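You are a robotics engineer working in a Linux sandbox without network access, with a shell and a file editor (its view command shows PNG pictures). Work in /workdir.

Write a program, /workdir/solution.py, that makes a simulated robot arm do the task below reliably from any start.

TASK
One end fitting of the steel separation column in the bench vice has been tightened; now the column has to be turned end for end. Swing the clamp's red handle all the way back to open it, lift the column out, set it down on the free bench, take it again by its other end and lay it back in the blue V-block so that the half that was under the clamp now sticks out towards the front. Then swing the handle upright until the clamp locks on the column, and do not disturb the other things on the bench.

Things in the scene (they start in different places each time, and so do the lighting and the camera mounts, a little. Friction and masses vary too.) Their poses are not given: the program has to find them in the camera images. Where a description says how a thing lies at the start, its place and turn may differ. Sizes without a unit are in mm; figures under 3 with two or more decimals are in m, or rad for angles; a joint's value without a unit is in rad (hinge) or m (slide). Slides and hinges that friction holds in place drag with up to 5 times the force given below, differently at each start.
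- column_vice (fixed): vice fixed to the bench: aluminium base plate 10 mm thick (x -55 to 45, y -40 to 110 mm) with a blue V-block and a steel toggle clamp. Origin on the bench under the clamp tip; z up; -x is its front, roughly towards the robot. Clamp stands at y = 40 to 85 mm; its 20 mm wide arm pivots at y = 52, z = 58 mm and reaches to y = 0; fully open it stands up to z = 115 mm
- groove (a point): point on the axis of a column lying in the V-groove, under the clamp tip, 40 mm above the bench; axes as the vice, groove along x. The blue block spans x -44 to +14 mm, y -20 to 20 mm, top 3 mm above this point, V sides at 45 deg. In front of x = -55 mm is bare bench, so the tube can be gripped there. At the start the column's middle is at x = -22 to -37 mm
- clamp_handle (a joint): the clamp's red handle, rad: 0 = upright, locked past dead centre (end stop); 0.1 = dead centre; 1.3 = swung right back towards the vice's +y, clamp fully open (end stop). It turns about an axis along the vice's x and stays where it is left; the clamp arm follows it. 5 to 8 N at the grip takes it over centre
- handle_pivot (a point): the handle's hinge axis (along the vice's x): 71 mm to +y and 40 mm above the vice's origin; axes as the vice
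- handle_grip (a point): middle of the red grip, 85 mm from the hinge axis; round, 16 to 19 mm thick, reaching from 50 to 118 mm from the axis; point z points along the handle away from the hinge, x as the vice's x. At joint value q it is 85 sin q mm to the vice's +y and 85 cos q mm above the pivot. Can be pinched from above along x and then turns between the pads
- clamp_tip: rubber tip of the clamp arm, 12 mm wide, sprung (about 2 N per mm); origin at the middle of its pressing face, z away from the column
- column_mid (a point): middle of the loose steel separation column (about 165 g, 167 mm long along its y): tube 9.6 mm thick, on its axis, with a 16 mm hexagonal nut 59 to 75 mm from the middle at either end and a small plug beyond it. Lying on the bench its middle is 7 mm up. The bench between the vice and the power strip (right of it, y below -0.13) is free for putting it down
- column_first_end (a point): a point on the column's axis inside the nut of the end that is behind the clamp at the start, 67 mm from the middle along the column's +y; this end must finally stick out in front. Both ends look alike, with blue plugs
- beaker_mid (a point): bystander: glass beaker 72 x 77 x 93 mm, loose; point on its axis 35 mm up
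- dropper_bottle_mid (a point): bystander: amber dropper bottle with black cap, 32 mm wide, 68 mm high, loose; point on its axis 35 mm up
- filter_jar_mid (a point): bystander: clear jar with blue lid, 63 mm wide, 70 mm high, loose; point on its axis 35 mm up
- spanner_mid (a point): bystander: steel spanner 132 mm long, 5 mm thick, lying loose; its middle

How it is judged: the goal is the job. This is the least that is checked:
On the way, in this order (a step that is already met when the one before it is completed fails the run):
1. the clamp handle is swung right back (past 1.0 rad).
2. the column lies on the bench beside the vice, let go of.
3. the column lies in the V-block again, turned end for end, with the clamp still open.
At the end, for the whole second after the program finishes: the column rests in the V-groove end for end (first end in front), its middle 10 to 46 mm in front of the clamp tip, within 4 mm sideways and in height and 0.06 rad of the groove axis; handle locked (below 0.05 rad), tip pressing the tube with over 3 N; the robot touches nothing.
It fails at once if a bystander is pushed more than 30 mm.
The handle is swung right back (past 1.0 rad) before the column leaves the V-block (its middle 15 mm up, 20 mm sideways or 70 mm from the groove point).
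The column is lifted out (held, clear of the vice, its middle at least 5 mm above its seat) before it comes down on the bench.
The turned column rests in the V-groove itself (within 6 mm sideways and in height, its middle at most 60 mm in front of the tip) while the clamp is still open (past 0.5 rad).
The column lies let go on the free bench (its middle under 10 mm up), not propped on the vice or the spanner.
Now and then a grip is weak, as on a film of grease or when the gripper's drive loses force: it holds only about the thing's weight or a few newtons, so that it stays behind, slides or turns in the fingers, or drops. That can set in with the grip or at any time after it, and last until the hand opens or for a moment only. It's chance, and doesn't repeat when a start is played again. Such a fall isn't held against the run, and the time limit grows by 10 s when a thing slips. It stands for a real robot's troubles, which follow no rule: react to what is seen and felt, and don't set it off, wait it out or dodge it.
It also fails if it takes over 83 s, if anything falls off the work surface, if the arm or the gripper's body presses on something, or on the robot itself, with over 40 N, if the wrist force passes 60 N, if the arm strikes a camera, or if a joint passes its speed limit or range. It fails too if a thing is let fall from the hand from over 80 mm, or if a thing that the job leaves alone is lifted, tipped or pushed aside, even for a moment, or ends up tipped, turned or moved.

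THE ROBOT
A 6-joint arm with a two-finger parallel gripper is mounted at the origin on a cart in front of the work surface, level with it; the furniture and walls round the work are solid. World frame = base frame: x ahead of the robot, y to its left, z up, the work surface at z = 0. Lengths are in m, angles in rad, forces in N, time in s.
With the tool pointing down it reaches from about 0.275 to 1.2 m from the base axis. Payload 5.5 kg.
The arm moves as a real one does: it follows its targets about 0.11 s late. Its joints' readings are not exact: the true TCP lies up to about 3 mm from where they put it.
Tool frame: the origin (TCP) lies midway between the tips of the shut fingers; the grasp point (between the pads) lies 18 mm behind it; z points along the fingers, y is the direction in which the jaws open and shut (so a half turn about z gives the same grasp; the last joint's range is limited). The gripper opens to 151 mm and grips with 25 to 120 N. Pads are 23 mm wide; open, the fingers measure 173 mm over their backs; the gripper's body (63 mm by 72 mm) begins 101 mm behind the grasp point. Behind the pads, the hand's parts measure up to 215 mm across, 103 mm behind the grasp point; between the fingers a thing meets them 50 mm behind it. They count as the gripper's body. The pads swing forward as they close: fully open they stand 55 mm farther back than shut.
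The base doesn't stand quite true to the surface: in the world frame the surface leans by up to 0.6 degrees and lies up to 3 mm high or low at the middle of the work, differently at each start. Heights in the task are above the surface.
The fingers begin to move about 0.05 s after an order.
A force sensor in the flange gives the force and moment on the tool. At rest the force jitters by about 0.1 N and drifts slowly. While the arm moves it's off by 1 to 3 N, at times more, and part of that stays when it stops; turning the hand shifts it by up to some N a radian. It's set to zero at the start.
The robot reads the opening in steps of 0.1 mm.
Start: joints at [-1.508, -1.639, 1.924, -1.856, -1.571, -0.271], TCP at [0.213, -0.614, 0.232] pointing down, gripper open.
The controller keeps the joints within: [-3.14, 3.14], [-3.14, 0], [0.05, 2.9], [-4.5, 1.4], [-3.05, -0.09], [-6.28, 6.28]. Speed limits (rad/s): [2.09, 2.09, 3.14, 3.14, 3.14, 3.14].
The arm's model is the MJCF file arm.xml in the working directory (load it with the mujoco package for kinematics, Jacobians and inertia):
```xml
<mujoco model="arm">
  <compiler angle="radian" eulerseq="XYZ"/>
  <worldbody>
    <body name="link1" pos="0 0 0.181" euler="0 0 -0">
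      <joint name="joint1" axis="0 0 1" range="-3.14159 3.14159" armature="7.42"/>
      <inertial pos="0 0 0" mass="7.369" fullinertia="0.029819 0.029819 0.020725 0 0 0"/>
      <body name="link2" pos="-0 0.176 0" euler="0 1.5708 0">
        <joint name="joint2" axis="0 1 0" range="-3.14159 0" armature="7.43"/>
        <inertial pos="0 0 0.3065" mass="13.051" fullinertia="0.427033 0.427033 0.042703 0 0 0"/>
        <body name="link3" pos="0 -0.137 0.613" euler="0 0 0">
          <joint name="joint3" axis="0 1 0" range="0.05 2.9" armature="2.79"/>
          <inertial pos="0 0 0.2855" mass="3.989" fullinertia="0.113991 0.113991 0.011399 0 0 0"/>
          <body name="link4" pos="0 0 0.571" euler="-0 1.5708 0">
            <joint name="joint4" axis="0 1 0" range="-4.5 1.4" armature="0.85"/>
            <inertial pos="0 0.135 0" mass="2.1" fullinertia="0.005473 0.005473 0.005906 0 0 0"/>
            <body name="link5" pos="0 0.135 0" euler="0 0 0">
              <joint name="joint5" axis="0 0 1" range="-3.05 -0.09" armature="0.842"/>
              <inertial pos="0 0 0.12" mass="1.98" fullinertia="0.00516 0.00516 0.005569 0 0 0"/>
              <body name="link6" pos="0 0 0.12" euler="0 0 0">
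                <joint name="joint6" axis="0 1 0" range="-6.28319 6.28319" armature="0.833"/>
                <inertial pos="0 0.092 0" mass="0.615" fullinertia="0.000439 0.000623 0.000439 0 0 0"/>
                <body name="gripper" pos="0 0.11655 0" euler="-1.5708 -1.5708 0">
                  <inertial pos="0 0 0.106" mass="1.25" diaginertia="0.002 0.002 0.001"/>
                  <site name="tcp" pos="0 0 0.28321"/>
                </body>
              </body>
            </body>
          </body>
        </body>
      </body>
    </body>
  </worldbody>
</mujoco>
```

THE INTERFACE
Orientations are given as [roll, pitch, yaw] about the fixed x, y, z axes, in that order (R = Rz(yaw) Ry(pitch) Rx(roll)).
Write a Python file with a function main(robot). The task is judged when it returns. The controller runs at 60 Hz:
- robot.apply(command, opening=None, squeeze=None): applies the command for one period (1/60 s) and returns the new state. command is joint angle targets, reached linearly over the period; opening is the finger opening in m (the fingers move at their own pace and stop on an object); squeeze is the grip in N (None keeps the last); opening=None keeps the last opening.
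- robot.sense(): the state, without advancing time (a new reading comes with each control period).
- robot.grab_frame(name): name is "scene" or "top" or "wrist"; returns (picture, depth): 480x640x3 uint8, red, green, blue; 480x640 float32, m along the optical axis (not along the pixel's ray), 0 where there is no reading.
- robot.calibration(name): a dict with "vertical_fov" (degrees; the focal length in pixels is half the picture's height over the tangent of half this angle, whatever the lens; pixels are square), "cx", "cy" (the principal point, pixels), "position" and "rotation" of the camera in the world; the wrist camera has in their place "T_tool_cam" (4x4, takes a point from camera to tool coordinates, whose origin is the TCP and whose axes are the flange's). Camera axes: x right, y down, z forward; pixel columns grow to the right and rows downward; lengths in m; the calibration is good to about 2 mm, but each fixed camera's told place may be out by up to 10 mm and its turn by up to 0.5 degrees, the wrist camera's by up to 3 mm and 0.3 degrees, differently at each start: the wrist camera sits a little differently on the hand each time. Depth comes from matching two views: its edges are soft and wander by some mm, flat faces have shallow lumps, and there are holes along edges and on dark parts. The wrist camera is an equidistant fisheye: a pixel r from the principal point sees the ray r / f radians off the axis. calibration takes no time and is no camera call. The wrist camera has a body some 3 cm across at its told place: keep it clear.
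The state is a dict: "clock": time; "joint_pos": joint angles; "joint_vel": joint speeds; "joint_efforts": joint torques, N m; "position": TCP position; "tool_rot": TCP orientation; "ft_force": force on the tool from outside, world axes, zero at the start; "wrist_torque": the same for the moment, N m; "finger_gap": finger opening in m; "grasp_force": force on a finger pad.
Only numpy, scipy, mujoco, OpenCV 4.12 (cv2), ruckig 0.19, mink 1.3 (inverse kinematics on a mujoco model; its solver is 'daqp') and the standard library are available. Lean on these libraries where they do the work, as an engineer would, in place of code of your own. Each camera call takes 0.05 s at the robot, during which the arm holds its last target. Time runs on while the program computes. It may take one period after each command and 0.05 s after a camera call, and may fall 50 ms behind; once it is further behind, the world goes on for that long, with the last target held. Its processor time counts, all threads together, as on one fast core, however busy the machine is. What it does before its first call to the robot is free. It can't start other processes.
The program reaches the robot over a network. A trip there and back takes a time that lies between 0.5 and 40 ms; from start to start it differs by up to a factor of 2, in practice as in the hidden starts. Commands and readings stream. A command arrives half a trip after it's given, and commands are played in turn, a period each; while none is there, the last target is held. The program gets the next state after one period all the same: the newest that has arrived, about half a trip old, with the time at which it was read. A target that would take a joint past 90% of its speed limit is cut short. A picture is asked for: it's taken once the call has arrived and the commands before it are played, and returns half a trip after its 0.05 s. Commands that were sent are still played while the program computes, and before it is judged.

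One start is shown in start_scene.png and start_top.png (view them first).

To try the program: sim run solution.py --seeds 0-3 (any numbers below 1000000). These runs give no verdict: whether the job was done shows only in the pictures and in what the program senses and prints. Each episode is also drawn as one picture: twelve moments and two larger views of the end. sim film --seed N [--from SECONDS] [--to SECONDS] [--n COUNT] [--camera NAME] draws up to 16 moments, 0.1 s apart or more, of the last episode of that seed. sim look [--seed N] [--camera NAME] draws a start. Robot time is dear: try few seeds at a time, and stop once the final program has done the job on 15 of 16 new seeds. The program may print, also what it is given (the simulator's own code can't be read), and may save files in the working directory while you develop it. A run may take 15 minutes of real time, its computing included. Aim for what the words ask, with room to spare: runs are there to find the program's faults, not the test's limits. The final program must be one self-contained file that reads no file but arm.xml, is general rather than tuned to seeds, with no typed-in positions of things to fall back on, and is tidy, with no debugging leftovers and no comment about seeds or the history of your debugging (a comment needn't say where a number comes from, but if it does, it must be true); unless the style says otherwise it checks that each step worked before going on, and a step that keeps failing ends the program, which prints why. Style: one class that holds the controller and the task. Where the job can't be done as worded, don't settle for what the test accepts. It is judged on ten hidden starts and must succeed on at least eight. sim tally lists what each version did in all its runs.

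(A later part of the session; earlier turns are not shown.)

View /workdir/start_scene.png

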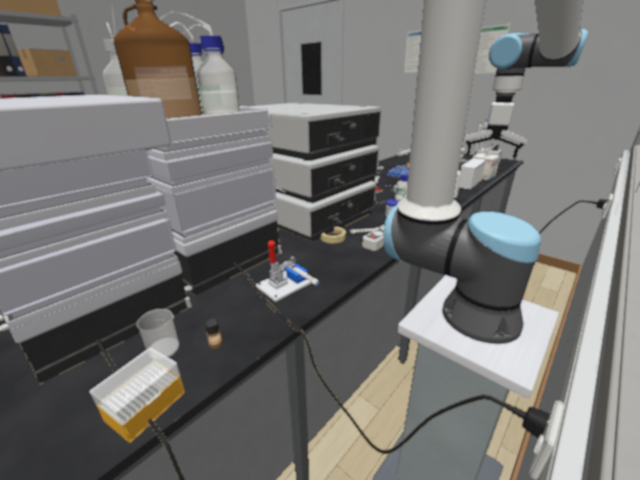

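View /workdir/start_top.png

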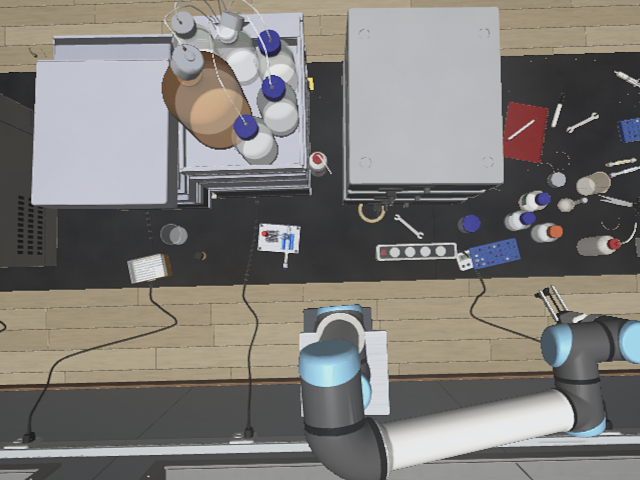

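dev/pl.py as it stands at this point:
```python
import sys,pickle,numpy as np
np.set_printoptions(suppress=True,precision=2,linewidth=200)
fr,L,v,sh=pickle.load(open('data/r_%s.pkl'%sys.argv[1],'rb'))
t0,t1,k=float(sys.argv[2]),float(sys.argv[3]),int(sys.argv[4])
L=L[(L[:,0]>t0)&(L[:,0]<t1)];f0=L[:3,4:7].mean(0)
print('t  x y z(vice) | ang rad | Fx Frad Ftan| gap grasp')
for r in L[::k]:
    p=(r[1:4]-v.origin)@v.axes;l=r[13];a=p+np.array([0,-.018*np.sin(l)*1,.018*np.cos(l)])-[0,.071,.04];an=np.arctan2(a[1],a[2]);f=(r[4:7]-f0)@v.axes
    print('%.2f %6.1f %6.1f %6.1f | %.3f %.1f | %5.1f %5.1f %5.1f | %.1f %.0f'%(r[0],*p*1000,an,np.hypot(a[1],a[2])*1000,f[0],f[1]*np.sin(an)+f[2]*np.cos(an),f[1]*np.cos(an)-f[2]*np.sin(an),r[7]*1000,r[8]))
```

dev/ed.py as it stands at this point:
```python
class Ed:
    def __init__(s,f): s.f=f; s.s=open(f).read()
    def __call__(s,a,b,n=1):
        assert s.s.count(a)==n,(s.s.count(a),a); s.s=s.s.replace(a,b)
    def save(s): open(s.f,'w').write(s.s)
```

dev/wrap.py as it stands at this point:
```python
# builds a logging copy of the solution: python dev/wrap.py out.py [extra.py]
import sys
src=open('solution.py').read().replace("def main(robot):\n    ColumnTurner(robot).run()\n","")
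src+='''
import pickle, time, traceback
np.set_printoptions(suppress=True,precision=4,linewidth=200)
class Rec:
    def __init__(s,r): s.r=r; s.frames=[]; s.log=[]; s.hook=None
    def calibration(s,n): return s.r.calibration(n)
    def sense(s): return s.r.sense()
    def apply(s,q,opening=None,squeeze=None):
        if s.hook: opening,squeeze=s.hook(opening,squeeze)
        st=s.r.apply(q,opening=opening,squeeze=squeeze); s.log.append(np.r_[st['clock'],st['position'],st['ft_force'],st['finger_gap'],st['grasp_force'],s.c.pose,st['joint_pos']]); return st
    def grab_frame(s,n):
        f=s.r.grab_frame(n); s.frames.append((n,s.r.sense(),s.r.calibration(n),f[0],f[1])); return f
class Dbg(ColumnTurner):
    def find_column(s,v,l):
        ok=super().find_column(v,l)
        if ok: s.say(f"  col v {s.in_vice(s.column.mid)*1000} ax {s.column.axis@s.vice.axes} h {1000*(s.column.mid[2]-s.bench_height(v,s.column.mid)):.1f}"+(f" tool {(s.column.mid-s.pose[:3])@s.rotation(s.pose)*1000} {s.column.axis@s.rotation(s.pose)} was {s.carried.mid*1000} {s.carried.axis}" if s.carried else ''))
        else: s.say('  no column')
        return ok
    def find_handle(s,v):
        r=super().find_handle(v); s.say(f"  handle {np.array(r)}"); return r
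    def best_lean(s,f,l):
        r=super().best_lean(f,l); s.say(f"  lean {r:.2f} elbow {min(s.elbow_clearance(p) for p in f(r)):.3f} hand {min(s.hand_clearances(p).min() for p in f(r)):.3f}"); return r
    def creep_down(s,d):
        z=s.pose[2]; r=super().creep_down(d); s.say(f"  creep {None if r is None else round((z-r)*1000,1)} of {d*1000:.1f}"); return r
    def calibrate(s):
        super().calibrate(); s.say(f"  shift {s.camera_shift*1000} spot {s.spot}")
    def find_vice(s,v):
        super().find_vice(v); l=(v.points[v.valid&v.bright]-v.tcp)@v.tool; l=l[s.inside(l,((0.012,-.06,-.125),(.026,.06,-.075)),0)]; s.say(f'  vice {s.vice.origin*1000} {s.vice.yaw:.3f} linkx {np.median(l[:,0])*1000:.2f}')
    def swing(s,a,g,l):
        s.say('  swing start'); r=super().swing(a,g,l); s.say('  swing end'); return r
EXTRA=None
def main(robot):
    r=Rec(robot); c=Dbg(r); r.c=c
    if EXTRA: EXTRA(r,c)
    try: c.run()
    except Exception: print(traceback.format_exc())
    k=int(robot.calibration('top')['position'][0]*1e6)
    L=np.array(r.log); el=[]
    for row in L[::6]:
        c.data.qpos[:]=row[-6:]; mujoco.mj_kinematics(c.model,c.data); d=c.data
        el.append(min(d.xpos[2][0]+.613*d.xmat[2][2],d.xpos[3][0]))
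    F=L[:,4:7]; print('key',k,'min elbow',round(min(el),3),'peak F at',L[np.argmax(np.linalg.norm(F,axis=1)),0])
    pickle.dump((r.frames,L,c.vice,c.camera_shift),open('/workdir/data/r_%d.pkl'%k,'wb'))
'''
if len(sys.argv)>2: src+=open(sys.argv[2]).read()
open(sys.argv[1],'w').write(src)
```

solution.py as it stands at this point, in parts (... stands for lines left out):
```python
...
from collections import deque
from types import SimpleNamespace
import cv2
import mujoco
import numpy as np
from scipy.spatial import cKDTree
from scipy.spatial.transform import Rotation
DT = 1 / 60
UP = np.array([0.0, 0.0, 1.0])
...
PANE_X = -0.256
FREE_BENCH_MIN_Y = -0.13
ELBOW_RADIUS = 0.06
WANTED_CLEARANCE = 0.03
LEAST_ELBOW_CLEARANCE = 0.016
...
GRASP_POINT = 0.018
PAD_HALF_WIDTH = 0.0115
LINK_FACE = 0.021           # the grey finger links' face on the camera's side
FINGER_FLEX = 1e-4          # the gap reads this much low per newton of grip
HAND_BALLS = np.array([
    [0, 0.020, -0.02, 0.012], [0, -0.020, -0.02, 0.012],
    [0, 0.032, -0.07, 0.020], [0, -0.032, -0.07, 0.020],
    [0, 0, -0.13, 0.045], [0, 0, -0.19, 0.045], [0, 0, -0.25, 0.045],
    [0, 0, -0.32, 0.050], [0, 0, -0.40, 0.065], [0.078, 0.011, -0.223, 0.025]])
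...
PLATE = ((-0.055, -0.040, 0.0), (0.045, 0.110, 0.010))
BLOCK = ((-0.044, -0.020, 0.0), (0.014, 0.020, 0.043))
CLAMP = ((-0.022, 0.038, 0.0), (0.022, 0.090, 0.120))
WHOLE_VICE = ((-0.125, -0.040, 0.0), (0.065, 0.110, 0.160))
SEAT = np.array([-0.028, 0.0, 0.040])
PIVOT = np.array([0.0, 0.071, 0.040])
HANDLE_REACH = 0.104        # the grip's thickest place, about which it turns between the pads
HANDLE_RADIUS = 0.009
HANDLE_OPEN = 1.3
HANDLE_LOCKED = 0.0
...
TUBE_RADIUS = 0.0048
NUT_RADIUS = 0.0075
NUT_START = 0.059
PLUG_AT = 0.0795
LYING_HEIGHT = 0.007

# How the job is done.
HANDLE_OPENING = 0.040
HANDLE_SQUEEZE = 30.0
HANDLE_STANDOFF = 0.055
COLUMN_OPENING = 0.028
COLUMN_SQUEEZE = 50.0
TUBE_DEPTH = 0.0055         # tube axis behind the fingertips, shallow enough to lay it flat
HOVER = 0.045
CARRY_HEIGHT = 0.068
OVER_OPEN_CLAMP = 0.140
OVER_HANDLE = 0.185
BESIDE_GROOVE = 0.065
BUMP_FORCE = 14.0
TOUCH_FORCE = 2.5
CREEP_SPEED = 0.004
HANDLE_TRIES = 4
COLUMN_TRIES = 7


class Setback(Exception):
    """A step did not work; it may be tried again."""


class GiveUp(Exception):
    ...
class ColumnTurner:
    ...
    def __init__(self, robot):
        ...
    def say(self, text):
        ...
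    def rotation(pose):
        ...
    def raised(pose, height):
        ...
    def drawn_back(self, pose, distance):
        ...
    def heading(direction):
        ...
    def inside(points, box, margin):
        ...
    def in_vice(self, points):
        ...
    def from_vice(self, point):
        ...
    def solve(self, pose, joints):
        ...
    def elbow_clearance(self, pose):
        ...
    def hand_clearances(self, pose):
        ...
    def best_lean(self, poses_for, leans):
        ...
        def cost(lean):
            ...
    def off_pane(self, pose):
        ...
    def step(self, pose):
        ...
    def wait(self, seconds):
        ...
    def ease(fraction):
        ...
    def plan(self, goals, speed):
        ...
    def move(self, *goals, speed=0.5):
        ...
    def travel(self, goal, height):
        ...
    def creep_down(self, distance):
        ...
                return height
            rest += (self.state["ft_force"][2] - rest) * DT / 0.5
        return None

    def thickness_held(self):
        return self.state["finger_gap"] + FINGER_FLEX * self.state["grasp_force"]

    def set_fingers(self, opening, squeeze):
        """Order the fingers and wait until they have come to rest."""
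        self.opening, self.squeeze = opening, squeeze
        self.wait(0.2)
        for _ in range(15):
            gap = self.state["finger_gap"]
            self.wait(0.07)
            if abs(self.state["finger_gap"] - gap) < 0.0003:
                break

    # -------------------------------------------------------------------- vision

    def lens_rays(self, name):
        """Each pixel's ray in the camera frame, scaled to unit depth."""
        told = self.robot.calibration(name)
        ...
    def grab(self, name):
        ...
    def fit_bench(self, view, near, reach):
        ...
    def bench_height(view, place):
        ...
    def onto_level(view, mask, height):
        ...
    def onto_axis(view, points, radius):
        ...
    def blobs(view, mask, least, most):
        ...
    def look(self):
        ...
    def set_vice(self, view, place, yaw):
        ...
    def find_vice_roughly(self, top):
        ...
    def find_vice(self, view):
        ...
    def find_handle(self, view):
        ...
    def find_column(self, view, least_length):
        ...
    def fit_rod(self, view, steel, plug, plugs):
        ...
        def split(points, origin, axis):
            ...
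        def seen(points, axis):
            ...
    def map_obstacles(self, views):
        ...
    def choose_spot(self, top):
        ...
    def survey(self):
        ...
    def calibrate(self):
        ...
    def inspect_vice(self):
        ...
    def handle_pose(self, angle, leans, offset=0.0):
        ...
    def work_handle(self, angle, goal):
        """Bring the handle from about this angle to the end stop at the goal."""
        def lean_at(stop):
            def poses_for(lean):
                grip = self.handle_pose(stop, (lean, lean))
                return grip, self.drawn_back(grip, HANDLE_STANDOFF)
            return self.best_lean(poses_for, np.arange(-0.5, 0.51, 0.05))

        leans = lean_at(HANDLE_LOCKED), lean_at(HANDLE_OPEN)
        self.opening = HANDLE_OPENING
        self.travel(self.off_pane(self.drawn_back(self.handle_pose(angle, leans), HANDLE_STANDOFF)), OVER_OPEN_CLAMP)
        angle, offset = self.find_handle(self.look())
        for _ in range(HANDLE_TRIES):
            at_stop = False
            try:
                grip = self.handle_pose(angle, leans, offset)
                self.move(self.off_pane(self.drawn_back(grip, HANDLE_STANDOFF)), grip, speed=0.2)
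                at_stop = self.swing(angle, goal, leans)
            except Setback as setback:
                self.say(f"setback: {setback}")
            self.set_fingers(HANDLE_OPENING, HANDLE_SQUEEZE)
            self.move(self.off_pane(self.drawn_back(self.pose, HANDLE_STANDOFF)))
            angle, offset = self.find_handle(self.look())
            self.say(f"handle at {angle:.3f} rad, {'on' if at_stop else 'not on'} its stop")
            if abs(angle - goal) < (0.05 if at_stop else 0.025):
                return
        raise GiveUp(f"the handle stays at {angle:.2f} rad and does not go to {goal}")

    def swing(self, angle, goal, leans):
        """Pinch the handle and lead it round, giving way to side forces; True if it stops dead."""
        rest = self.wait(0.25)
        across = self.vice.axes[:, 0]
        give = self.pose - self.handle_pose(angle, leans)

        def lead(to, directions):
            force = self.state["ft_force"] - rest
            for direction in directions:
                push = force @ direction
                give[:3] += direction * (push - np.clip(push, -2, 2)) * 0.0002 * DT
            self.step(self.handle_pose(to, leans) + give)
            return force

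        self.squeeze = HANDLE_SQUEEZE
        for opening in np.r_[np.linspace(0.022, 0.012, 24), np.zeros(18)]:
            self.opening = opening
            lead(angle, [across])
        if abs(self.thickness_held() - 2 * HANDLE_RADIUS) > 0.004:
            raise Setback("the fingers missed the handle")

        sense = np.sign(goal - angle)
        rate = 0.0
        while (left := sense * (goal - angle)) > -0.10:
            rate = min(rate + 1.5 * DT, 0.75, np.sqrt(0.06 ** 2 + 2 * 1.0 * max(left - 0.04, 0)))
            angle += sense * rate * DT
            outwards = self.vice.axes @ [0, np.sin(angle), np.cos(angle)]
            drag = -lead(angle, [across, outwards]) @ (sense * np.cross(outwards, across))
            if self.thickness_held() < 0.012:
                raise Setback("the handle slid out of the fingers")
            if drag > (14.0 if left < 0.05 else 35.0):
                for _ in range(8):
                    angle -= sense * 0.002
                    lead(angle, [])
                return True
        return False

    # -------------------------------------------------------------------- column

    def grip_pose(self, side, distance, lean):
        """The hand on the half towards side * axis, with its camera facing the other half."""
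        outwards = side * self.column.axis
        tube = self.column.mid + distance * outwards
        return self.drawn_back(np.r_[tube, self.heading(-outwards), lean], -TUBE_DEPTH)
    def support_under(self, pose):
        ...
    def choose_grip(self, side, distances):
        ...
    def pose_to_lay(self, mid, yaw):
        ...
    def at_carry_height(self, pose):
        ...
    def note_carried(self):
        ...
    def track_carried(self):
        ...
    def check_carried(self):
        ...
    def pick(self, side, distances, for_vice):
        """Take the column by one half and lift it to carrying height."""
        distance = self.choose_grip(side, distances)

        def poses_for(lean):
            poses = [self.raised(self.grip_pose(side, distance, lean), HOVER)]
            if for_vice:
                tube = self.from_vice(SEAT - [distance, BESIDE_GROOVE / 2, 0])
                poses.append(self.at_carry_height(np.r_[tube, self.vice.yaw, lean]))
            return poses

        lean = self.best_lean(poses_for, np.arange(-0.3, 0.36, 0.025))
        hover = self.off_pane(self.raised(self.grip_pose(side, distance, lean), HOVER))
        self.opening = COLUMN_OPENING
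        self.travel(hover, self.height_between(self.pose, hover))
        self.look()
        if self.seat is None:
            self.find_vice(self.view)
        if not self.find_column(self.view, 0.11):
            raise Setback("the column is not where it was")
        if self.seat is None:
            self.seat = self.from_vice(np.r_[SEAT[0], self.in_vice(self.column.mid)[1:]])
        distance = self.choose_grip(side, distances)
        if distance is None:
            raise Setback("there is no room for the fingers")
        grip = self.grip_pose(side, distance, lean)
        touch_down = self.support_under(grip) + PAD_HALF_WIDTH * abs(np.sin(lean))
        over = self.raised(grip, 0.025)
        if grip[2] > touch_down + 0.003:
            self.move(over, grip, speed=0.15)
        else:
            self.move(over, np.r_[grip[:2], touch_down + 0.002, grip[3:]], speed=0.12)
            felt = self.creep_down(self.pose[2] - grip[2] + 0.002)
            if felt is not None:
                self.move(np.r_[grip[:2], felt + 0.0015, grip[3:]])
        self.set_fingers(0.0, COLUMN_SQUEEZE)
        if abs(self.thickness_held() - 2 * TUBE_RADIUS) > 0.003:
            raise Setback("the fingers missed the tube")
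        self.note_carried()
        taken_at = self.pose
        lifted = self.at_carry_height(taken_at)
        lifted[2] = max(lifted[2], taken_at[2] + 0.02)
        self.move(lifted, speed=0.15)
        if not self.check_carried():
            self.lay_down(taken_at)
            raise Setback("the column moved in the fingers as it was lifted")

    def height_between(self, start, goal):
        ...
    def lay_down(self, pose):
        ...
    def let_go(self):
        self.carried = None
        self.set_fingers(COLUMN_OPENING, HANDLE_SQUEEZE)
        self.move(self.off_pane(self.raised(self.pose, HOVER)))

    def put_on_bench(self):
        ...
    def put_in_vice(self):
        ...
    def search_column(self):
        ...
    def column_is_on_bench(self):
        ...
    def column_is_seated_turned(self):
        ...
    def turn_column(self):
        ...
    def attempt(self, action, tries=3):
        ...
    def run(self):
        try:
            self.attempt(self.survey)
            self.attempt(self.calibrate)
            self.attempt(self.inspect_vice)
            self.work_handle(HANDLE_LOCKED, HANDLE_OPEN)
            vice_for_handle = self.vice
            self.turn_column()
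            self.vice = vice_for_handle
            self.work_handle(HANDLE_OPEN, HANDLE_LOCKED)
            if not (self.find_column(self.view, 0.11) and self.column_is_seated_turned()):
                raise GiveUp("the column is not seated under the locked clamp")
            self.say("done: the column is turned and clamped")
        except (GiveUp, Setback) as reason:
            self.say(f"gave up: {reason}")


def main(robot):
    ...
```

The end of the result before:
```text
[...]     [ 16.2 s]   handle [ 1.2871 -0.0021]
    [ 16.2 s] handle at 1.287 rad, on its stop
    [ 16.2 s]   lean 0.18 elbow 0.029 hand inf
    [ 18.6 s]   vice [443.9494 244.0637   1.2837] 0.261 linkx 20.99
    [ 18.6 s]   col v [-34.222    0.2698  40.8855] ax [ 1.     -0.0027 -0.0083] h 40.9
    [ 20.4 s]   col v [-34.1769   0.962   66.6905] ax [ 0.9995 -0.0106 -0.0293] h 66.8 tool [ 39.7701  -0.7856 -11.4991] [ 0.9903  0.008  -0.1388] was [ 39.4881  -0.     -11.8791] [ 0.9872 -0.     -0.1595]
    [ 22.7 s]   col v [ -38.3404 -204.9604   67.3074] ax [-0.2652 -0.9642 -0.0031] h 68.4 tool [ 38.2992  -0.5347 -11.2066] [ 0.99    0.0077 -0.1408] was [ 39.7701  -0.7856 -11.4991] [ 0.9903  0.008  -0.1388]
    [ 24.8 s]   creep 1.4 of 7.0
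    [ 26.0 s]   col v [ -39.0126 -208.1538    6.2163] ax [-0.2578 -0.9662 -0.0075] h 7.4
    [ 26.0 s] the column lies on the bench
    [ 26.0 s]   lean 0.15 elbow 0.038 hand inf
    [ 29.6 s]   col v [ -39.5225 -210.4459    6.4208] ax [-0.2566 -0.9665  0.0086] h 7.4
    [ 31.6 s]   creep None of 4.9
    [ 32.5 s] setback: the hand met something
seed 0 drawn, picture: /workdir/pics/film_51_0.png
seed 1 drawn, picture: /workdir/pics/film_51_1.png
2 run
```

```bash
cd /workdir; cat > dev/pw.py <<'E'
import sys,pickle,numpy as np
fr,L,v,sh=pickle.load(open('data/r_%s.pkl'%sys.argv[1],'rb'))
t0,t1,k=float(sys.argv[2]),float(sys.argv[3]),int(sys.argv[4])
L=L[(L[:,0]>t0)&(L[:,0]<t1)];f0=L[:3,4:7].mean(0)
for r in L[::k]: print('%.2f %6.1f %6.1f %6.2f cmd %6.2f | %5.1f %5.1f %5.1f | %.1f %.0f'%(r[0],*r[1:4]*1000,r[11]*1000,*(r[4:7]-f0),r[7]*1000,r[8]))
E
python dev/pw.py 421363 29.6 32 4; python dev/pl.py 421363 10 14.6 12;python dev/pl.py 421363 54 59.1 9
```

View /workdir/pics/film_51_0.png

```text
29.62  457.8  -17.4   7.11 cmd   6.88 |  -0.2   0.1   0.1 | 27.9 0
29.68  457.9  -17.4   6.99 cmd   6.61 |   0.2   0.1   0.0 | 27.9 0
29.75  457.9  -17.4   6.76 cmd   6.35 |   0.4   0.4   0.2 | 27.9 0
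29.82  457.9  -17.4   6.50 cmd   6.08 |  -0.0   0.8   0.3 | 27.9 0
29.88  457.9  -17.4   6.23 cmd   5.81 |   0.0   0.4   0.3 | 27.9 0
29.95  457.9  -17.4   5.97 cmd   5.55 |  -0.1   0.4   0.3 | 27.9 0
30.02  457.9  -17.4   5.70 cmd   5.28 |   0.1   0.4   0.3 | 27.9 0
30.08  457.9  -17.4   5.43 cmd   5.01 |   0.4  -0.0   0.5 | 27.9 0
30.15  457.9  -17.4   5.17 cmd   4.75 |   0.1   0.1   0.9 | 27.9 0
30.22  457.9  -17.4   4.90 cmd   4.48 |   0.3   0.1   0.8 | 27.9 0
30.28  457.9  -17.4   4.63 cmd   4.21 |   0.3   0.5   0.9 | 27.9 0
30.35  457.9  -17.4   4.36 cmd   3.95 |   0.7   0.3   0.3 | 27.9 0
30.42  457.9  -17.4   4.10 cmd   3.68 |   0.8   0.1   0.5 | 27.9 0
30.48  457.9  -17.4   3.83 cmd   3.41 |   0.8   0.2   0.7 | 27.9 0
30.55  457.9  -17.4   3.57 cmd   3.28 |   0.6  -0.4   0.6 | 27.9 0
30.62  457.9  -17.4   3.36 cmd   3.28 |   0.6   0.1   0.9 | 21.6 0
30.68  457.9  -17.4   3.29 cmd   3.28 |  -0.1   0.1   4.6 | 11.1 3
30.75  458.3  -17.5   3.84 cmd   3.28 |  -9.1   5.2  25.0 | 4.3 54
30.82  458.4  -17.6   3.88 cmd   3.28 |  -8.1   4.3  22.5 | 4.3 54
30.88  458.4  -17.5   3.88 cmd   3.28 |  -8.0   4.4  22.6 | 4.3 54
30.95  458.4  -17.5   3.88 cmd   3.28 |  -8.1   4.3  22.5 | 4.3 54
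31.02  458.4  -17.6   3.88 cmd   3.28 |  -7.9   4.3  22.2 | 4.3 54
31.08  458.4  -17.5   3.88 cmd   3.28 |  -7.9   4.2  22.2 | 4.3 54
31.15  458.4  -17.5   3.88 cmd   3.28 |  -8.0   4.2  22.5 | 4.3 54
31.22  458.4  -17.5   3.88 cmd   3.28 |  -7.9   4.2  22.5 | 4.3 54
31.28  458.4  -17.5   3.88 cmd   3.28 |  -8.0   4.4  22.4 | 4.3 54
31.35  458.4  -17.5   3.88 cmd   3.28 |  -7.9   4.4  22.2 | 4.3 54
31.42  458.4  -17.5   3.89 cmd   4.53 |  -7.4   4.1  21.3 | 4.3 54
31.48  458.1  -17.5   4.34 cmd   3.28 |   0.4  -0.0  -1.4 | 4.0 51
31.55  458.1  -17.5   4.92 cmd   3.28 |   0.2  -0.1  -0.1 | 4.0 51
31.62  458.0  -17.5   3.94 cmd   3.28 |  -7.5   3.0  21.1 | 4.0 56
31.68  458.1  -17.5   3.87 cmd   3.28 | -13.1   5.4  29.9 | 4.0 60
31.75  458.2  -17.5   3.87 cmd   3.28 | -13.7   5.7  30.0 | 4.0 60
31.82  458.2  -17.5   3.88 cmd   3.28 | -13.4   5.4  30.1 | 4.0 60
31.88  458.2  -17.5   3.88 cmd   3.28 | -13.4   5.4  29.6 | 4.0 60
31.95  458.2  -17.5   3.88 cmd   3.28 | -13.7   5.5  29.7 | 4.0 60
t  x y z(vice) | ang rad | Fx Frad Ftan| gap grasp
10.02   -0.5   67.8  125.9 | -0.030 103.9 |  -0.1   0.2  -0.2 | 40.0 0
10.22   -0.4   67.9  126.0 | -0.030 104.0 |   0.2   0.0   0.1 | 28.3 0
10.42   -0.6   67.9  126.1 | -0.029 104.2 |  -7.2  10.8  -2.2 | 16.0 28
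10.62   -0.8   68.0  126.2 | -0.029 104.2 |  -5.3   8.1  -1.0 | 16.0 29
10.82   -0.8   68.0  126.2 | -0.029 104.2 |  -4.4   7.0  -0.7 | 16.0 29
11.02   -0.9   69.2  126.2 | -0.017 104.2 |  -2.7   5.5  -6.5 | 16.0 29
11.22   -1.0   76.5  125.9 | 0.052 104.1 |  -2.8   0.2  -6.2 | 15.9 30
11.42   -1.2   90.0  124.2 | 0.182 103.9 |  -2.2  -1.1  -4.3 | 15.9 30
11.62   -1.3  105.1  120.1 | 0.332 103.8 |  -4.4   0.4  -4.2 | 15.9 30
11.82   -1.5  119.4  113.9 | 0.482 103.7 |  -5.4   0.3  -5.0 | 15.9 30
12.02   -1.7  132.8  105.6 | 0.633 103.6 |  -6.3  -0.3  -5.4 | 15.9 30
12.22   -1.9  144.8   95.5 | 0.784 103.7 |  -7.5   1.7  -5.3 | 15.9 30
12.42   -2.2  155.2   83.7 | 0.934 103.8 |  -8.8   2.3  -4.5 | 15.9 31
12.62   -2.4  163.3   71.6 | 1.074 104.0 |  -7.9   3.6  -5.1 | 15.9 31
12.82   -2.6  168.1   62.0 | 1.177 104.2 |  -6.8   3.8  -4.6 | 15.9 31
13.02   -2.7  170.5   56.1 | 1.238 104.4 |  -5.4   3.4  -4.8 | 15.9 31
13.22   -2.8  171.4   53.8 | 1.261 104.5 |  -5.5   3.1  -5.1 | 15.9 31
13.42   -2.8  171.8   52.7 | 1.273 104.5 |  -5.7   2.7  -5.1 | 15.9 31
13.62   -2.9  172.2   51.5 | 1.285 104.5 |  -4.6   2.5  -4.8 | 15.9 31
13.82   -2.9  172.5   50.4 | 1.296 104.6 |  -3.5   2.3  -4.8 | 15.9 31
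14.02   -2.9  172.9   49.2 | 1.308 104.6 |  -3.9   2.8  -5.1 | 15.9 31
14.22   -3.0  173.3   48.0 | 1.320 104.6 |  -3.5   2.5  -5.1 | 15.9 31
14.42   -2.9  173.6   47.1 | 1.329 104.7 |  -6.7   0.1 -17.3 | 15.9 32
t  x y z(vice) | ang rad | Fx Frad Ftan| gap grasp
54.02   -1.9  171.8   50.5 | 1.293 103.9 |   0.0  -0.1  -0.0 | 40.0 0
54.17   -1.9  171.8   50.5 | 1.293 103.9 |  -0.2  -0.3   0.0 | 25.7 0
54.32   -2.6  171.9   50.4 | 1.294 104.0 |  -9.9   0.7 -10.5 | 16.6 18
54.47   -2.7  171.9   50.6 | 1.293 104.0 |  -8.3   0.9  -8.8 | 15.9 29
54.62   -2.8  171.9   50.6 | 1.293 104.0 |  -6.8   0.8  -7.8 | 15.9 29
54.77   -2.8  171.9   50.6 | 1.292 104.0 |  -5.7   0.9  -6.5 | 15.9 29
54.92   -3.0  171.6   51.3 | 1.285 103.9 |  -1.2   2.4   5.3 | 15.7 30
55.07   -2.9  170.3   55.2 | 1.245 103.9 |   0.1   1.9   6.9 | 15.6 30
55.22   -2.9  167.5   62.4 | 1.171 104.0 |   0.9   2.4   7.7 | 15.6 30
55.37   -2.7  162.8   72.3 | 1.067 104.1 |   1.6   2.2   6.8 | 15.6 30
55.52   -2.6  156.6   82.2 | 0.954 104.2 |   2.0   2.0   6.1 | 15.6 30
55.67   -2.4  149.4   91.5 | 0.842 104.4 |   2.2   2.3   5.9 | 15.6 30
55.82   -2.3  141.2   99.9 | 0.730 104.6 |   1.7   2.8   7.4 | 15.6 30
55.97   -2.1  132.1  107.4 | 0.618 104.8 |   1.8   3.4   6.3 | 15.6 30
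56.12   -1.9  122.3  113.9 | 0.507 105.1 |   2.3   5.1   6.5 | 15.6 30
56.27   -1.8  111.9  119.2 | 0.396 105.3 |   2.9   6.6   6.9 | 15.6 31
56.42   -1.6  101.1  123.3 | 0.288 105.6 |   2.7   8.2   8.0 | 15.6 31
56.57   -1.5   91.7  125.8 | 0.196 105.9 |   3.3   9.0   8.1 | 15.6 31
56.72   -1.3   84.4  127.2 | 0.126 106.1 |   2.8   9.6   7.7 | 15.6 31
56.87   -1.3   79.3  127.9 | 0.078 106.2 |   2.4   9.2   5.8 | 15.6 32
57.02   -1.2   76.5  128.2 | 0.052 106.4 |   3.3   8.5   5.5 | 15.6 31
57.17   -1.2   75.3  128.4 | 0.041 106.5 |   4.5   6.6   5.2 | 15.6 31
57.32   -1.2   74.3  128.5 | 0.031 106.5 |   3.8   6.1   5.1 | 15.6 31
57.47   -1.2   73.3  128.5 | 0.022 106.6 |   4.9   5.5   5.0 | 15.6 31
57.62   -1.2   72.3  128.6 | 0.013 106.6 |   4.0   4.7   4.2 | 15.6 31
57.77   -1.2   71.4  128.7 | 0.003 106.7 |   4.4   5.2   4.1 | 15.6 31
57.92   -1.1   70.4  128.7 | -0.006 106.7 |   3.9   4.8   3.9 | 15.6 31
58.07   -1.1   69.4  128.8 | -0.015 106.8 |   3.3   4.8   4.4 | 15.6 31
58.22   -1.1   68.4  128.8 | -0.024 106.8 |   3.0   5.2   3.4 | 15.6 31
58.37   -1.1   67.5  128.8 | -0.033 106.9 |   3.3   5.2   3.3 | 15.6 31
58.52   -1.1   66.5  128.9 | -0.042 106.9 |   3.2   4.5   3.4 | 15.6 31
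58.67   -1.0   65.5  128.9 | -0.051 107.0 |   3.3   4.3   3.3 | 15.6 31
58.82   -1.0   65.0  128.9 | -0.055 107.1 |   4.1  -0.2  12.0 | 15.6 31
58.97   -1.0   64.8  128.9 | -0.058 107.1 |   3.9  -2.3  16.2 | 15.6 30
```

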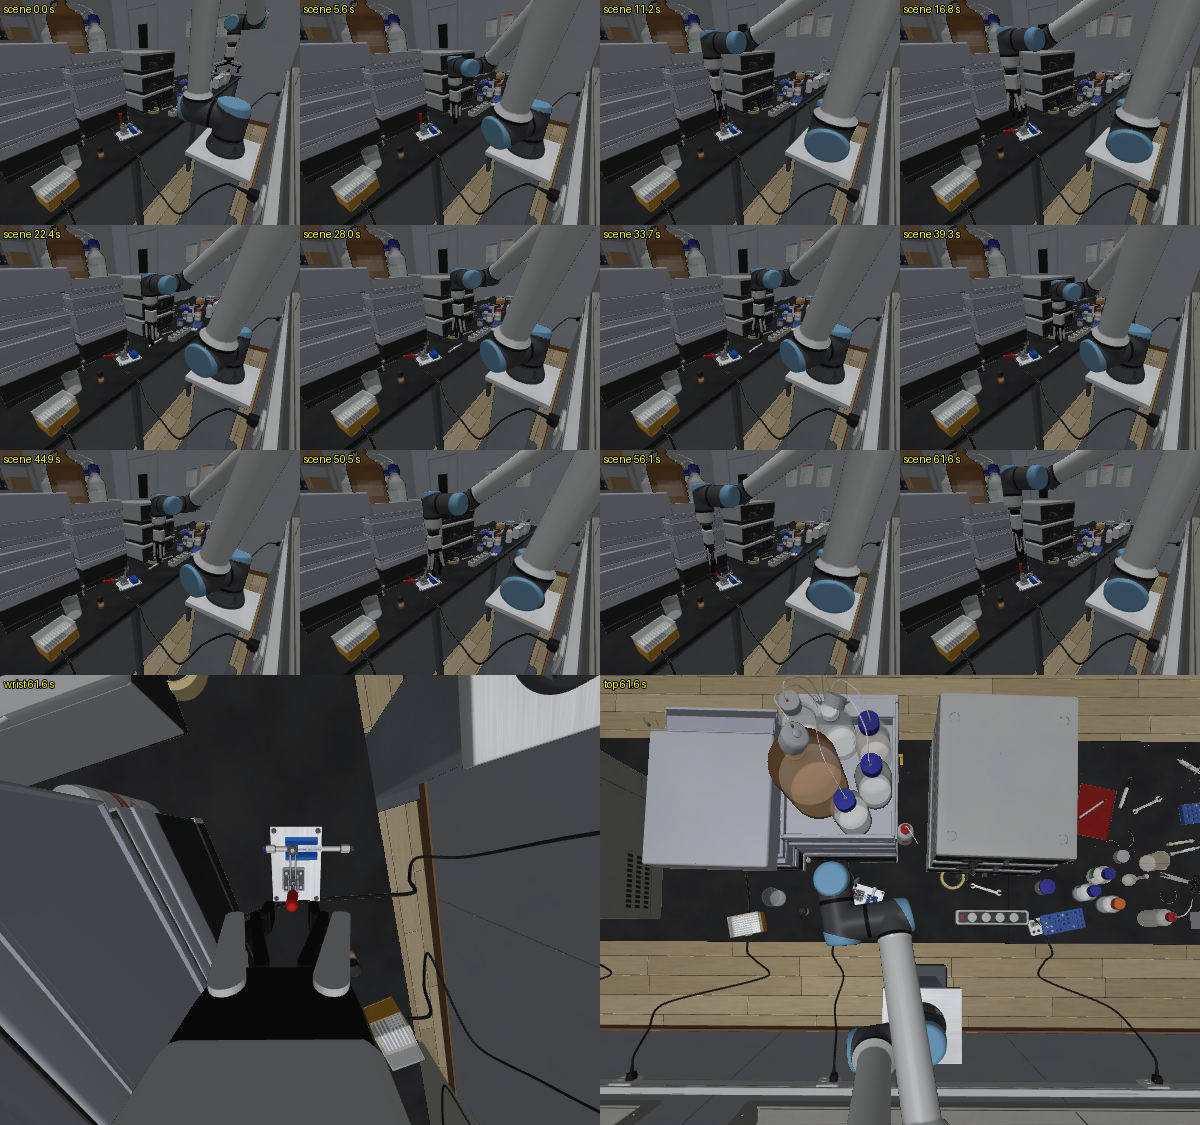

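```bash
cd /workdir; python - <<'E'
import sys; sys.path.insert(0,'dev')
from ed import Ed
rep=Ed('solution.py')
rep("COLUMN_OPENING = 0.028","COLUMN_OPENING = 0.025\nPAD_SWING = 0.0017          # room for the pads to swing forward as they shut on the tube")
rep('''        if grip[2] > touch_down + 0.003:
            self.move(over, grip, speed=0.15)
        else:
            self.move(over, np.r_[grip[:2], touch_down + 0.002, grip[3:]], speed=0.12)
            felt = self.creep_down(self.pose[2] - grip[2] + 0.002)
            if felt is not None:
                self.move(np.r_[grip[:2], felt + 0.0015, grip[3:]])
        self.set_fingers(0.0, COLUMN_SQUEEZE)
''','''        if grip[2] > touch_down + 0.004:
            self.move(over, grip, speed=0.15)
        else:
            self.move(over, np.r_[grip[:2], touch_down + 0.001, grip[3:]], speed=0.12)
            felt = self.creep_down(max(self.pose[2] - grip[2] + PAD_SWING, 0.0))
            lowest = self.pose[2] if felt is None else felt
            self.move(np.r_[grip[:2], max(grip[2], lowest + PAD_SWING), grip[3:]])
        self.pinch(2 * TUBE_RADIUS, COLUMN_SQUEEZE, [UP, self.rotation(grip)[:, 1]])
''')
rep('''    def set_fingers(self, opening, squeeze):
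        """Order the fingers and wait until they have come to rest."""
        self.opening, self.squeeze = opening, squeeze
        self.wait(0.2)
        for _ in range(15):
            gap = self.state["finger_gap"]
            self.wait(0.07)
            if abs(self.state["finger_gap"] - gap) < 0.0003:
                break
''','''    def giving_way(self, rest, directions):
        """One period's yielding to the force along these directions, as a change of pose."""
        pushes = np.array(directions) @ (self.state["ft_force"] - rest)
        return np.r_[(pushes - np.clip(pushes, -2, 2)) @ directions * YIELD_RATE * DT, 0, 0]

    def pinch(self, thickness, squeeze, directions):
        """Shut the fingers gently on a thing while giving way to it; returns the force before."""
        rest = self.wait(0.2)
        self.squeeze = squeeze
        for self.opening in np.r_[np.linspace(thickness + 0.004, thickness - 0.006, 20), np.zeros(16)]:
            self.step(self.pose + self.giving_way(rest, directions))
        if abs(self.thickness_held() - thickness) > 0.004:
            raise Setback("the fingers did not shut on the thing")
        return rest

    def release(self, opening):
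        self.opening = opening
        for _ in range(20):
            self.wait(0.05)
            if self.state["finger_gap"] > opening - 0.002:
                break
        self.force_drift = self.wait(0.1)
''')
rep('''        if abs(self.thickness_held() - 2 * TUBE_RADIUS) > 0.003:
            raise Setback("the fingers missed the tube")
''','')
rep("self.set_fingers(HANDLE_OPENING, HANDLE_SQUEEZE)","self.release(HANDLE_OPENING)")
rep("self.set_fingers(COLUMN_OPENING, HANDLE_SQUEEZE)","self.release(COLUMN_OPENING)")
rep("CREEP_SPEED = 0.004\n","CREEP_SPEED = 0.004\nYIELD_RATE = 0.0002         # m/s per newton\n")
a=rep.s.index("        rest = self.wait(0.25)\n        across"); b=rep.s.index("    # -------------------------------------------------------------------- column")
rep.s=rep.s[:a]+'''        across = self.vice.axes[:, 0]
        rest = self.pinch(2 * HANDLE_RADIUS, HANDLE_SQUEEZE, [across])
        give = self.pose - self.handle_pose(angle, leans)
        sense, rate = np.sign(goal - angle), 0.0
        while (left := sense * (goal - angle)) > -0.10:
            rate = min(rate + 1.5 * DT, 0.8, np.sqrt(0.07 ** 2 + 2.0 * max(left - 0.025, 0)))
            angle += sense * rate * DT
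            outwards = self.vice.axes @ [0, np.sin(angle), np.cos(angle)]
            give += self.giving_way(rest, [across, outwards])
            self.step(self.handle_pose(angle, leans) + give)
            if self.thickness_held() < 0.012:
                raise Setback("the handle slid out of the fingers")
            drag = sense * (rest - self.state["ft_force"]) @ np.cross(outwards, across)
            if drag > (14.0 if left < 0.04 else 30.0):
                self.step(self.handle_pose(angle - sense * 0.015, leans) + give)
                return True
        return False

'''+rep.s[b:]
rep('''        """Bring the handle from about this angle to the end stop at the goal."""''','''        """Swing the handle from about this angle to the stop at the goal; returns the angle first seen."""''')
rep('''        angle, offset = self.find_handle(self.look())
        for _ in range(HANDLE_TRIES):''','''        angle, offset = self.find_handle(self.look())
        first_seen = angle
        for _ in range(HANDLE_TRIES):''')
rep('''(0.05 if at_stop else 0.025):
                return
''','''(0.04 if at_stop else 0.02):
                return first_seen
''')
rep("does not go to {goal}","does not go to {goal:.2f}")
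rep('''            self.work_handle(HANDLE_LOCKED, HANDLE_OPEN)
            vice_for_handle = self.vice
            self.turn_column()
            self.vice = vice_for_handle
            self.work_handle(HANDLE_OPEN, HANDLE_LOCKED)
''','''            seen_locked = self.work_handle(HANDLE_LOCKED, HANDLE_OPEN)
            self.turn_column()
            self.work_handle(HANDLE_OPEN, seen_locked)
''')
rep.save()
rep=Ed('dev/wrap.py')
rep("round(min(el),3),","round(min(el),3),'at',L[6*np.argmin(el),0],")
rep.save()
E
python dev/wrap.py dev/t.py; sim run dev/t.py --seeds 1,7
```

```text
seed 1: ran (48.78 s, 0.57 s of it while the program computed)
  peaks (forces smoothed over 0.04 s; joint_speed as a share of its limit): {'wrist_N': 20.25, 'joint_speed': 0.84}
  printed:
    [  5.7 s]   creep 4.1 of 10.0
    [  6.0 s]   shift [ 2.9296  1.0898 -0.3642] spot [0.4596 0.035  0.0083]
    [  6.0 s]   lean -0.30 elbow 0.029 hand inf
    [  8.4 s]   vice [444.3625 245.6649   2.1451] 0.251 linkx 21.03
    [  8.4 s]   col v [-31.4463  -1.1085  40.5434] ax [ 1.      0.0004 -0.0002] h 40.5
    [  8.4 s] vice at [0.444 0.246 0.002], turned 0.25 rad
    [  8.4 s]   lean -0.30 elbow 0.033 hand inf
    [  8.4 s]   lean -0.00 elbow 0.054 hand 0.067
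    [  9.0 s]   handle [ 0.0019 -0.0003]
    [  9.8 s]   swing start
    [ 14.1 s]   swing end
    [ 15.3 s]   handle [ 1.2884 -0.0031]
    [ 15.3 s] handle at 1.288 rad, on its stop
    [ 15.3 s]   lean 0.18 elbow 0.029 hand inf
    [ 17.7 s]   vice [443.5315 244.0682   1.2691] 0.255 linkx 21.02
    [ 17.7 s]   col v [-33.3182  -0.1044  40.9744] ax [ 0.9999  0.0041 -0.01  ] h 41.0
    [ 19.9 s]   col v [-34.4445   0.5053  66.5743] ax [ 0.9995 -0.0034 -0.0308] h 66.6 tool [ 38.638  -0.741 -11.17 ] [ 0.9905  0.0076 -0.1373] was [ 39.5191  -0.0285 -11.6976] [ 0.9875 -0.     -0.1579]
    [ 22.2 s]   col v [ -36.8355 -206.2847   67.1959] ax [-0.261  -0.9653 -0.0039] h 68.3 tool [ 38.1322  -0.6021 -11.0499] [ 0.9903  0.0095 -0.1388] was [ 38.638  -0.741 -11.17 ] [ 0.9905  0.0076 -0.1373]
    [ 24.2 s]   creep 1.2 of 7.0
    [ 25.3 s]   col v [ -37.1847 -208.0694    6.2454] ax [-0.2514 -0.9679 -0.0077] h 7.4
    [ 25.3 s] the column lies on the bench
    [ 25.3 s]   lean 0.15 elbow 0.037 hand inf
    [ 28.9 s]   col v [ -37.7338 -210.0482    6.3913] ax [-0.2512 -0.9679  0.008 ] h 7.4
    [ 30.6 s]   creep None of 3.7
    [ 32.8 s]   col v [ -39.62   -211.184    65.9054] ax [-0.259  -0.9654  0.0309] h 66.9 tool [ 38.4536  -1.0888 -10.3172] [-0.9935 -0.008   0.1134] was [ 39.719    0.1407 -10.341 ] [-0.9907 -0.      0.1362]
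    [ 34.6 s]   col v [-26.9397 -64.3453  67.9602] ax [-1.      0.0062 -0.0054] h 68.2 tool [ 39.6818  -0.8634 -10.4295] [-0.9936 -0.0062  0.1124] was [ 38.4536  -1.0888 -10.3172] [-0.9935 -0.008   0.1134]
    [ 35.5 s]   col v [-25.6789  -0.0808  68.2379] ax [-1.      0.0075 -0.0043] h 68.2 tool [ 39.4633  -0.8361 -10.3845] [-0.9939 -0.0075  0.1104] was [ 39.6818  -0.8634 -10.4295] [-0.9936 -0.0062  0.1124]
    [ 37.2 s]   creep 2.9 of 7.0
    [ 38.4 s]   col v [-27.7056   0.1056  40.941 ] ax [-0.9999 -0.0056  0.0111] h 40.9
    [ 38.4 s] the column lies turned in the V-block
    [ 38.4 s]   lean -0.30 elbow 0.033 hand inf
    [ 38.4 s]   lean -0.00 elbow 0.053 hand 0.069
    [ 40.8 s]   handle [ 1.2761 -0.0017]
    [ 41.5 s]   swing start
    [ 46.2 s]   swing end
    [ 47.4 s]   handle [0.0058 0.0002]
    [ 47.4 s] handle at 0.006 rad, on its stop
    [ 47.4 s]   col v [-24.9754   0.679   40.9291] ax [-1.     -0.0032 -0.0076] h 40.4
    [ 47.4 s] done: the column is turned and clamped
    key 429575 min elbow -0.186 at 2.225 peak F at 31.5
seed 7: ran (49.41 s, 0.86 s of it while the program computed)
  peaks (forces smoothed over 0.04 s; joint_speed as a share of its limit): {'wrist_N': 20.77, 'joint_speed': 0.73}
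  printed:
    [  5.5 s]   creep 3.5 of 10.0
    [  5.9 s]   shift [ 1.9937 -0.025  -1.0106] spot [0.4578 0.02   0.0089]
    [  5.9 s]   lean 0.05 elbow 0.109 hand 0.033
    [  8.5 s]   vice [523.548  329.3426   4.7356] -0.186 linkx 21.04
    [  8.5 s]   col v [-32.0856  -0.1262  40.7012] ax [ 1.      0.008  -0.0017] h 40.7
    [  8.5 s] vice at [0.524 0.329 0.005], turned -0.19 rad
    [  8.5 s]   lean 0.10 elbow 0.106 hand 0.034
    [  8.5 s]   lean 0.50 elbow 0.165 hand 0.015
    [  9.2 s]   handle [-0.0306 -0.0005]
    [  9.9 s]   swing start
    [ 14.1 s]   swing end
    [ 15.3 s]   handle [ 1.2829 -0.0026]
    [ 15.3 s] handle at 1.283 rad, on its stop
    [ 15.3 s]   lean 0.00 elbow 0.079 hand 0.094
    [ 18.0 s]   vice [523.919  328.5945   4.9683] -0.175 linkx 21.00
    [ 18.0 s]   col v [-33.1459   0.1586  40.7765] ax [ 1.    -0.001 -0.004] h 40.8
    [ 20.2 s]   col v [-33.3321   0.8288  64.8433] ax [ 0.9998 -0.0056 -0.0201] h 64.9 tool [39.6788 -0.5609 -5.2346] [0.9999 0.0044 0.0145] was [39.9999 -0.0324 -5.4554] [ 1.      0.     -0.0016]
    [ 22.6 s]   col v [ -10.5541 -315.2002   67.1374] ax [ 0.1683 -0.9857  0.0058] h 68.2 tool [39.9724 -0.5472 -5.2188] [0.9999 0.0056 0.0136] was [39.6788 -0.5609 -5.2346] [0.9999 0.0044 0.0145]
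    [ 24.5 s]   creep 0.9 of 7.0
    [ 25.7 s]   col v [ -11.1729 -315.6345    6.2946] ax [ 0.1766 -0.9843 -0.0033] h 7.3
    [ 25.7 s] the column lies on the bench
    [ 25.7 s]   lean 0.00 elbow 0.061 hand 0.093
    [ 29.2 s]   col v [ -11.0022 -317.7929    5.9389] ax [ 0.1764 -0.9843  0.008 ] h 7.4
    [ 30.7 s]   creep None of 2.2
    [ 32.8 s]   col v [ -11.7706 -316.9551   66.3778] ax [ 0.1713 -0.9848  0.0278] h 67.9 tool [40.6699 -0.8861 -5.0219] [-0.9997 -0.0052 -0.023 ] was [39.9998  0.1172 -4.8401] [-1.      0.     -0.0032]
    [ 35.4 s]   col v [-28.0606 -63.9733  65.926 ] ax [-1.      0.006   0.0063] h 66.1 tool [40.4693 -0.7203 -5.0378] [-0.9997 -0.006  -0.0237] was [40.6699 -0.8861 -5.0219] [-0.9997 -0.0052 -0.023 ]
    [ 36.3 s]   col v [-27.7542   1.0103  65.552 ] ax [-1.      0.0063  0.0071] h 65.5 tool [40.5762 -0.706  -5.0159] [-0.9997 -0.0063 -0.0252] was [40.4693 -0.7203 -5.0378] [-0.9997 -0.006  -0.0237]
    [ 38.0 s]   creep 3.0 of 7.0
    [ 39.1 s]   col v [-28.2171   0.0931  40.7762] ax [-1.     -0.0003  0.0042] h 40.8
    [ 39.1 s] the column lies turned in the V-block
    [ 39.1 s]   lean 0.10 elbow 0.106 hand 0.034
    [ 39.1 s]   lean 0.50 elbow 0.166 hand 0.016
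    [ 41.8 s]   handle [ 1.2788 -0.0015]
    [ 42.5 s]   swing start
    [ 46.8 s]   swing end
    [ 48.0 s]   handle [-0.029  -0.0005]
    [ 48.0 s] handle at -0.029 rad, on its stop
    [ 48.0 s]   col v [-27.8832   1.0374  40.1001] ax [-1.    -0.001 -0.002] h 40.5
    [ 48.0 s] done: the column is turned and clamped
    key 407899 min elbow -0.186 at 2.3417 peak F at 31.5083
seed 1 drawn, picture: /workdir/pics/film_53_1.png
seed 7 drawn, picture: /workdir/pics/film_53_7.png
2 run
```

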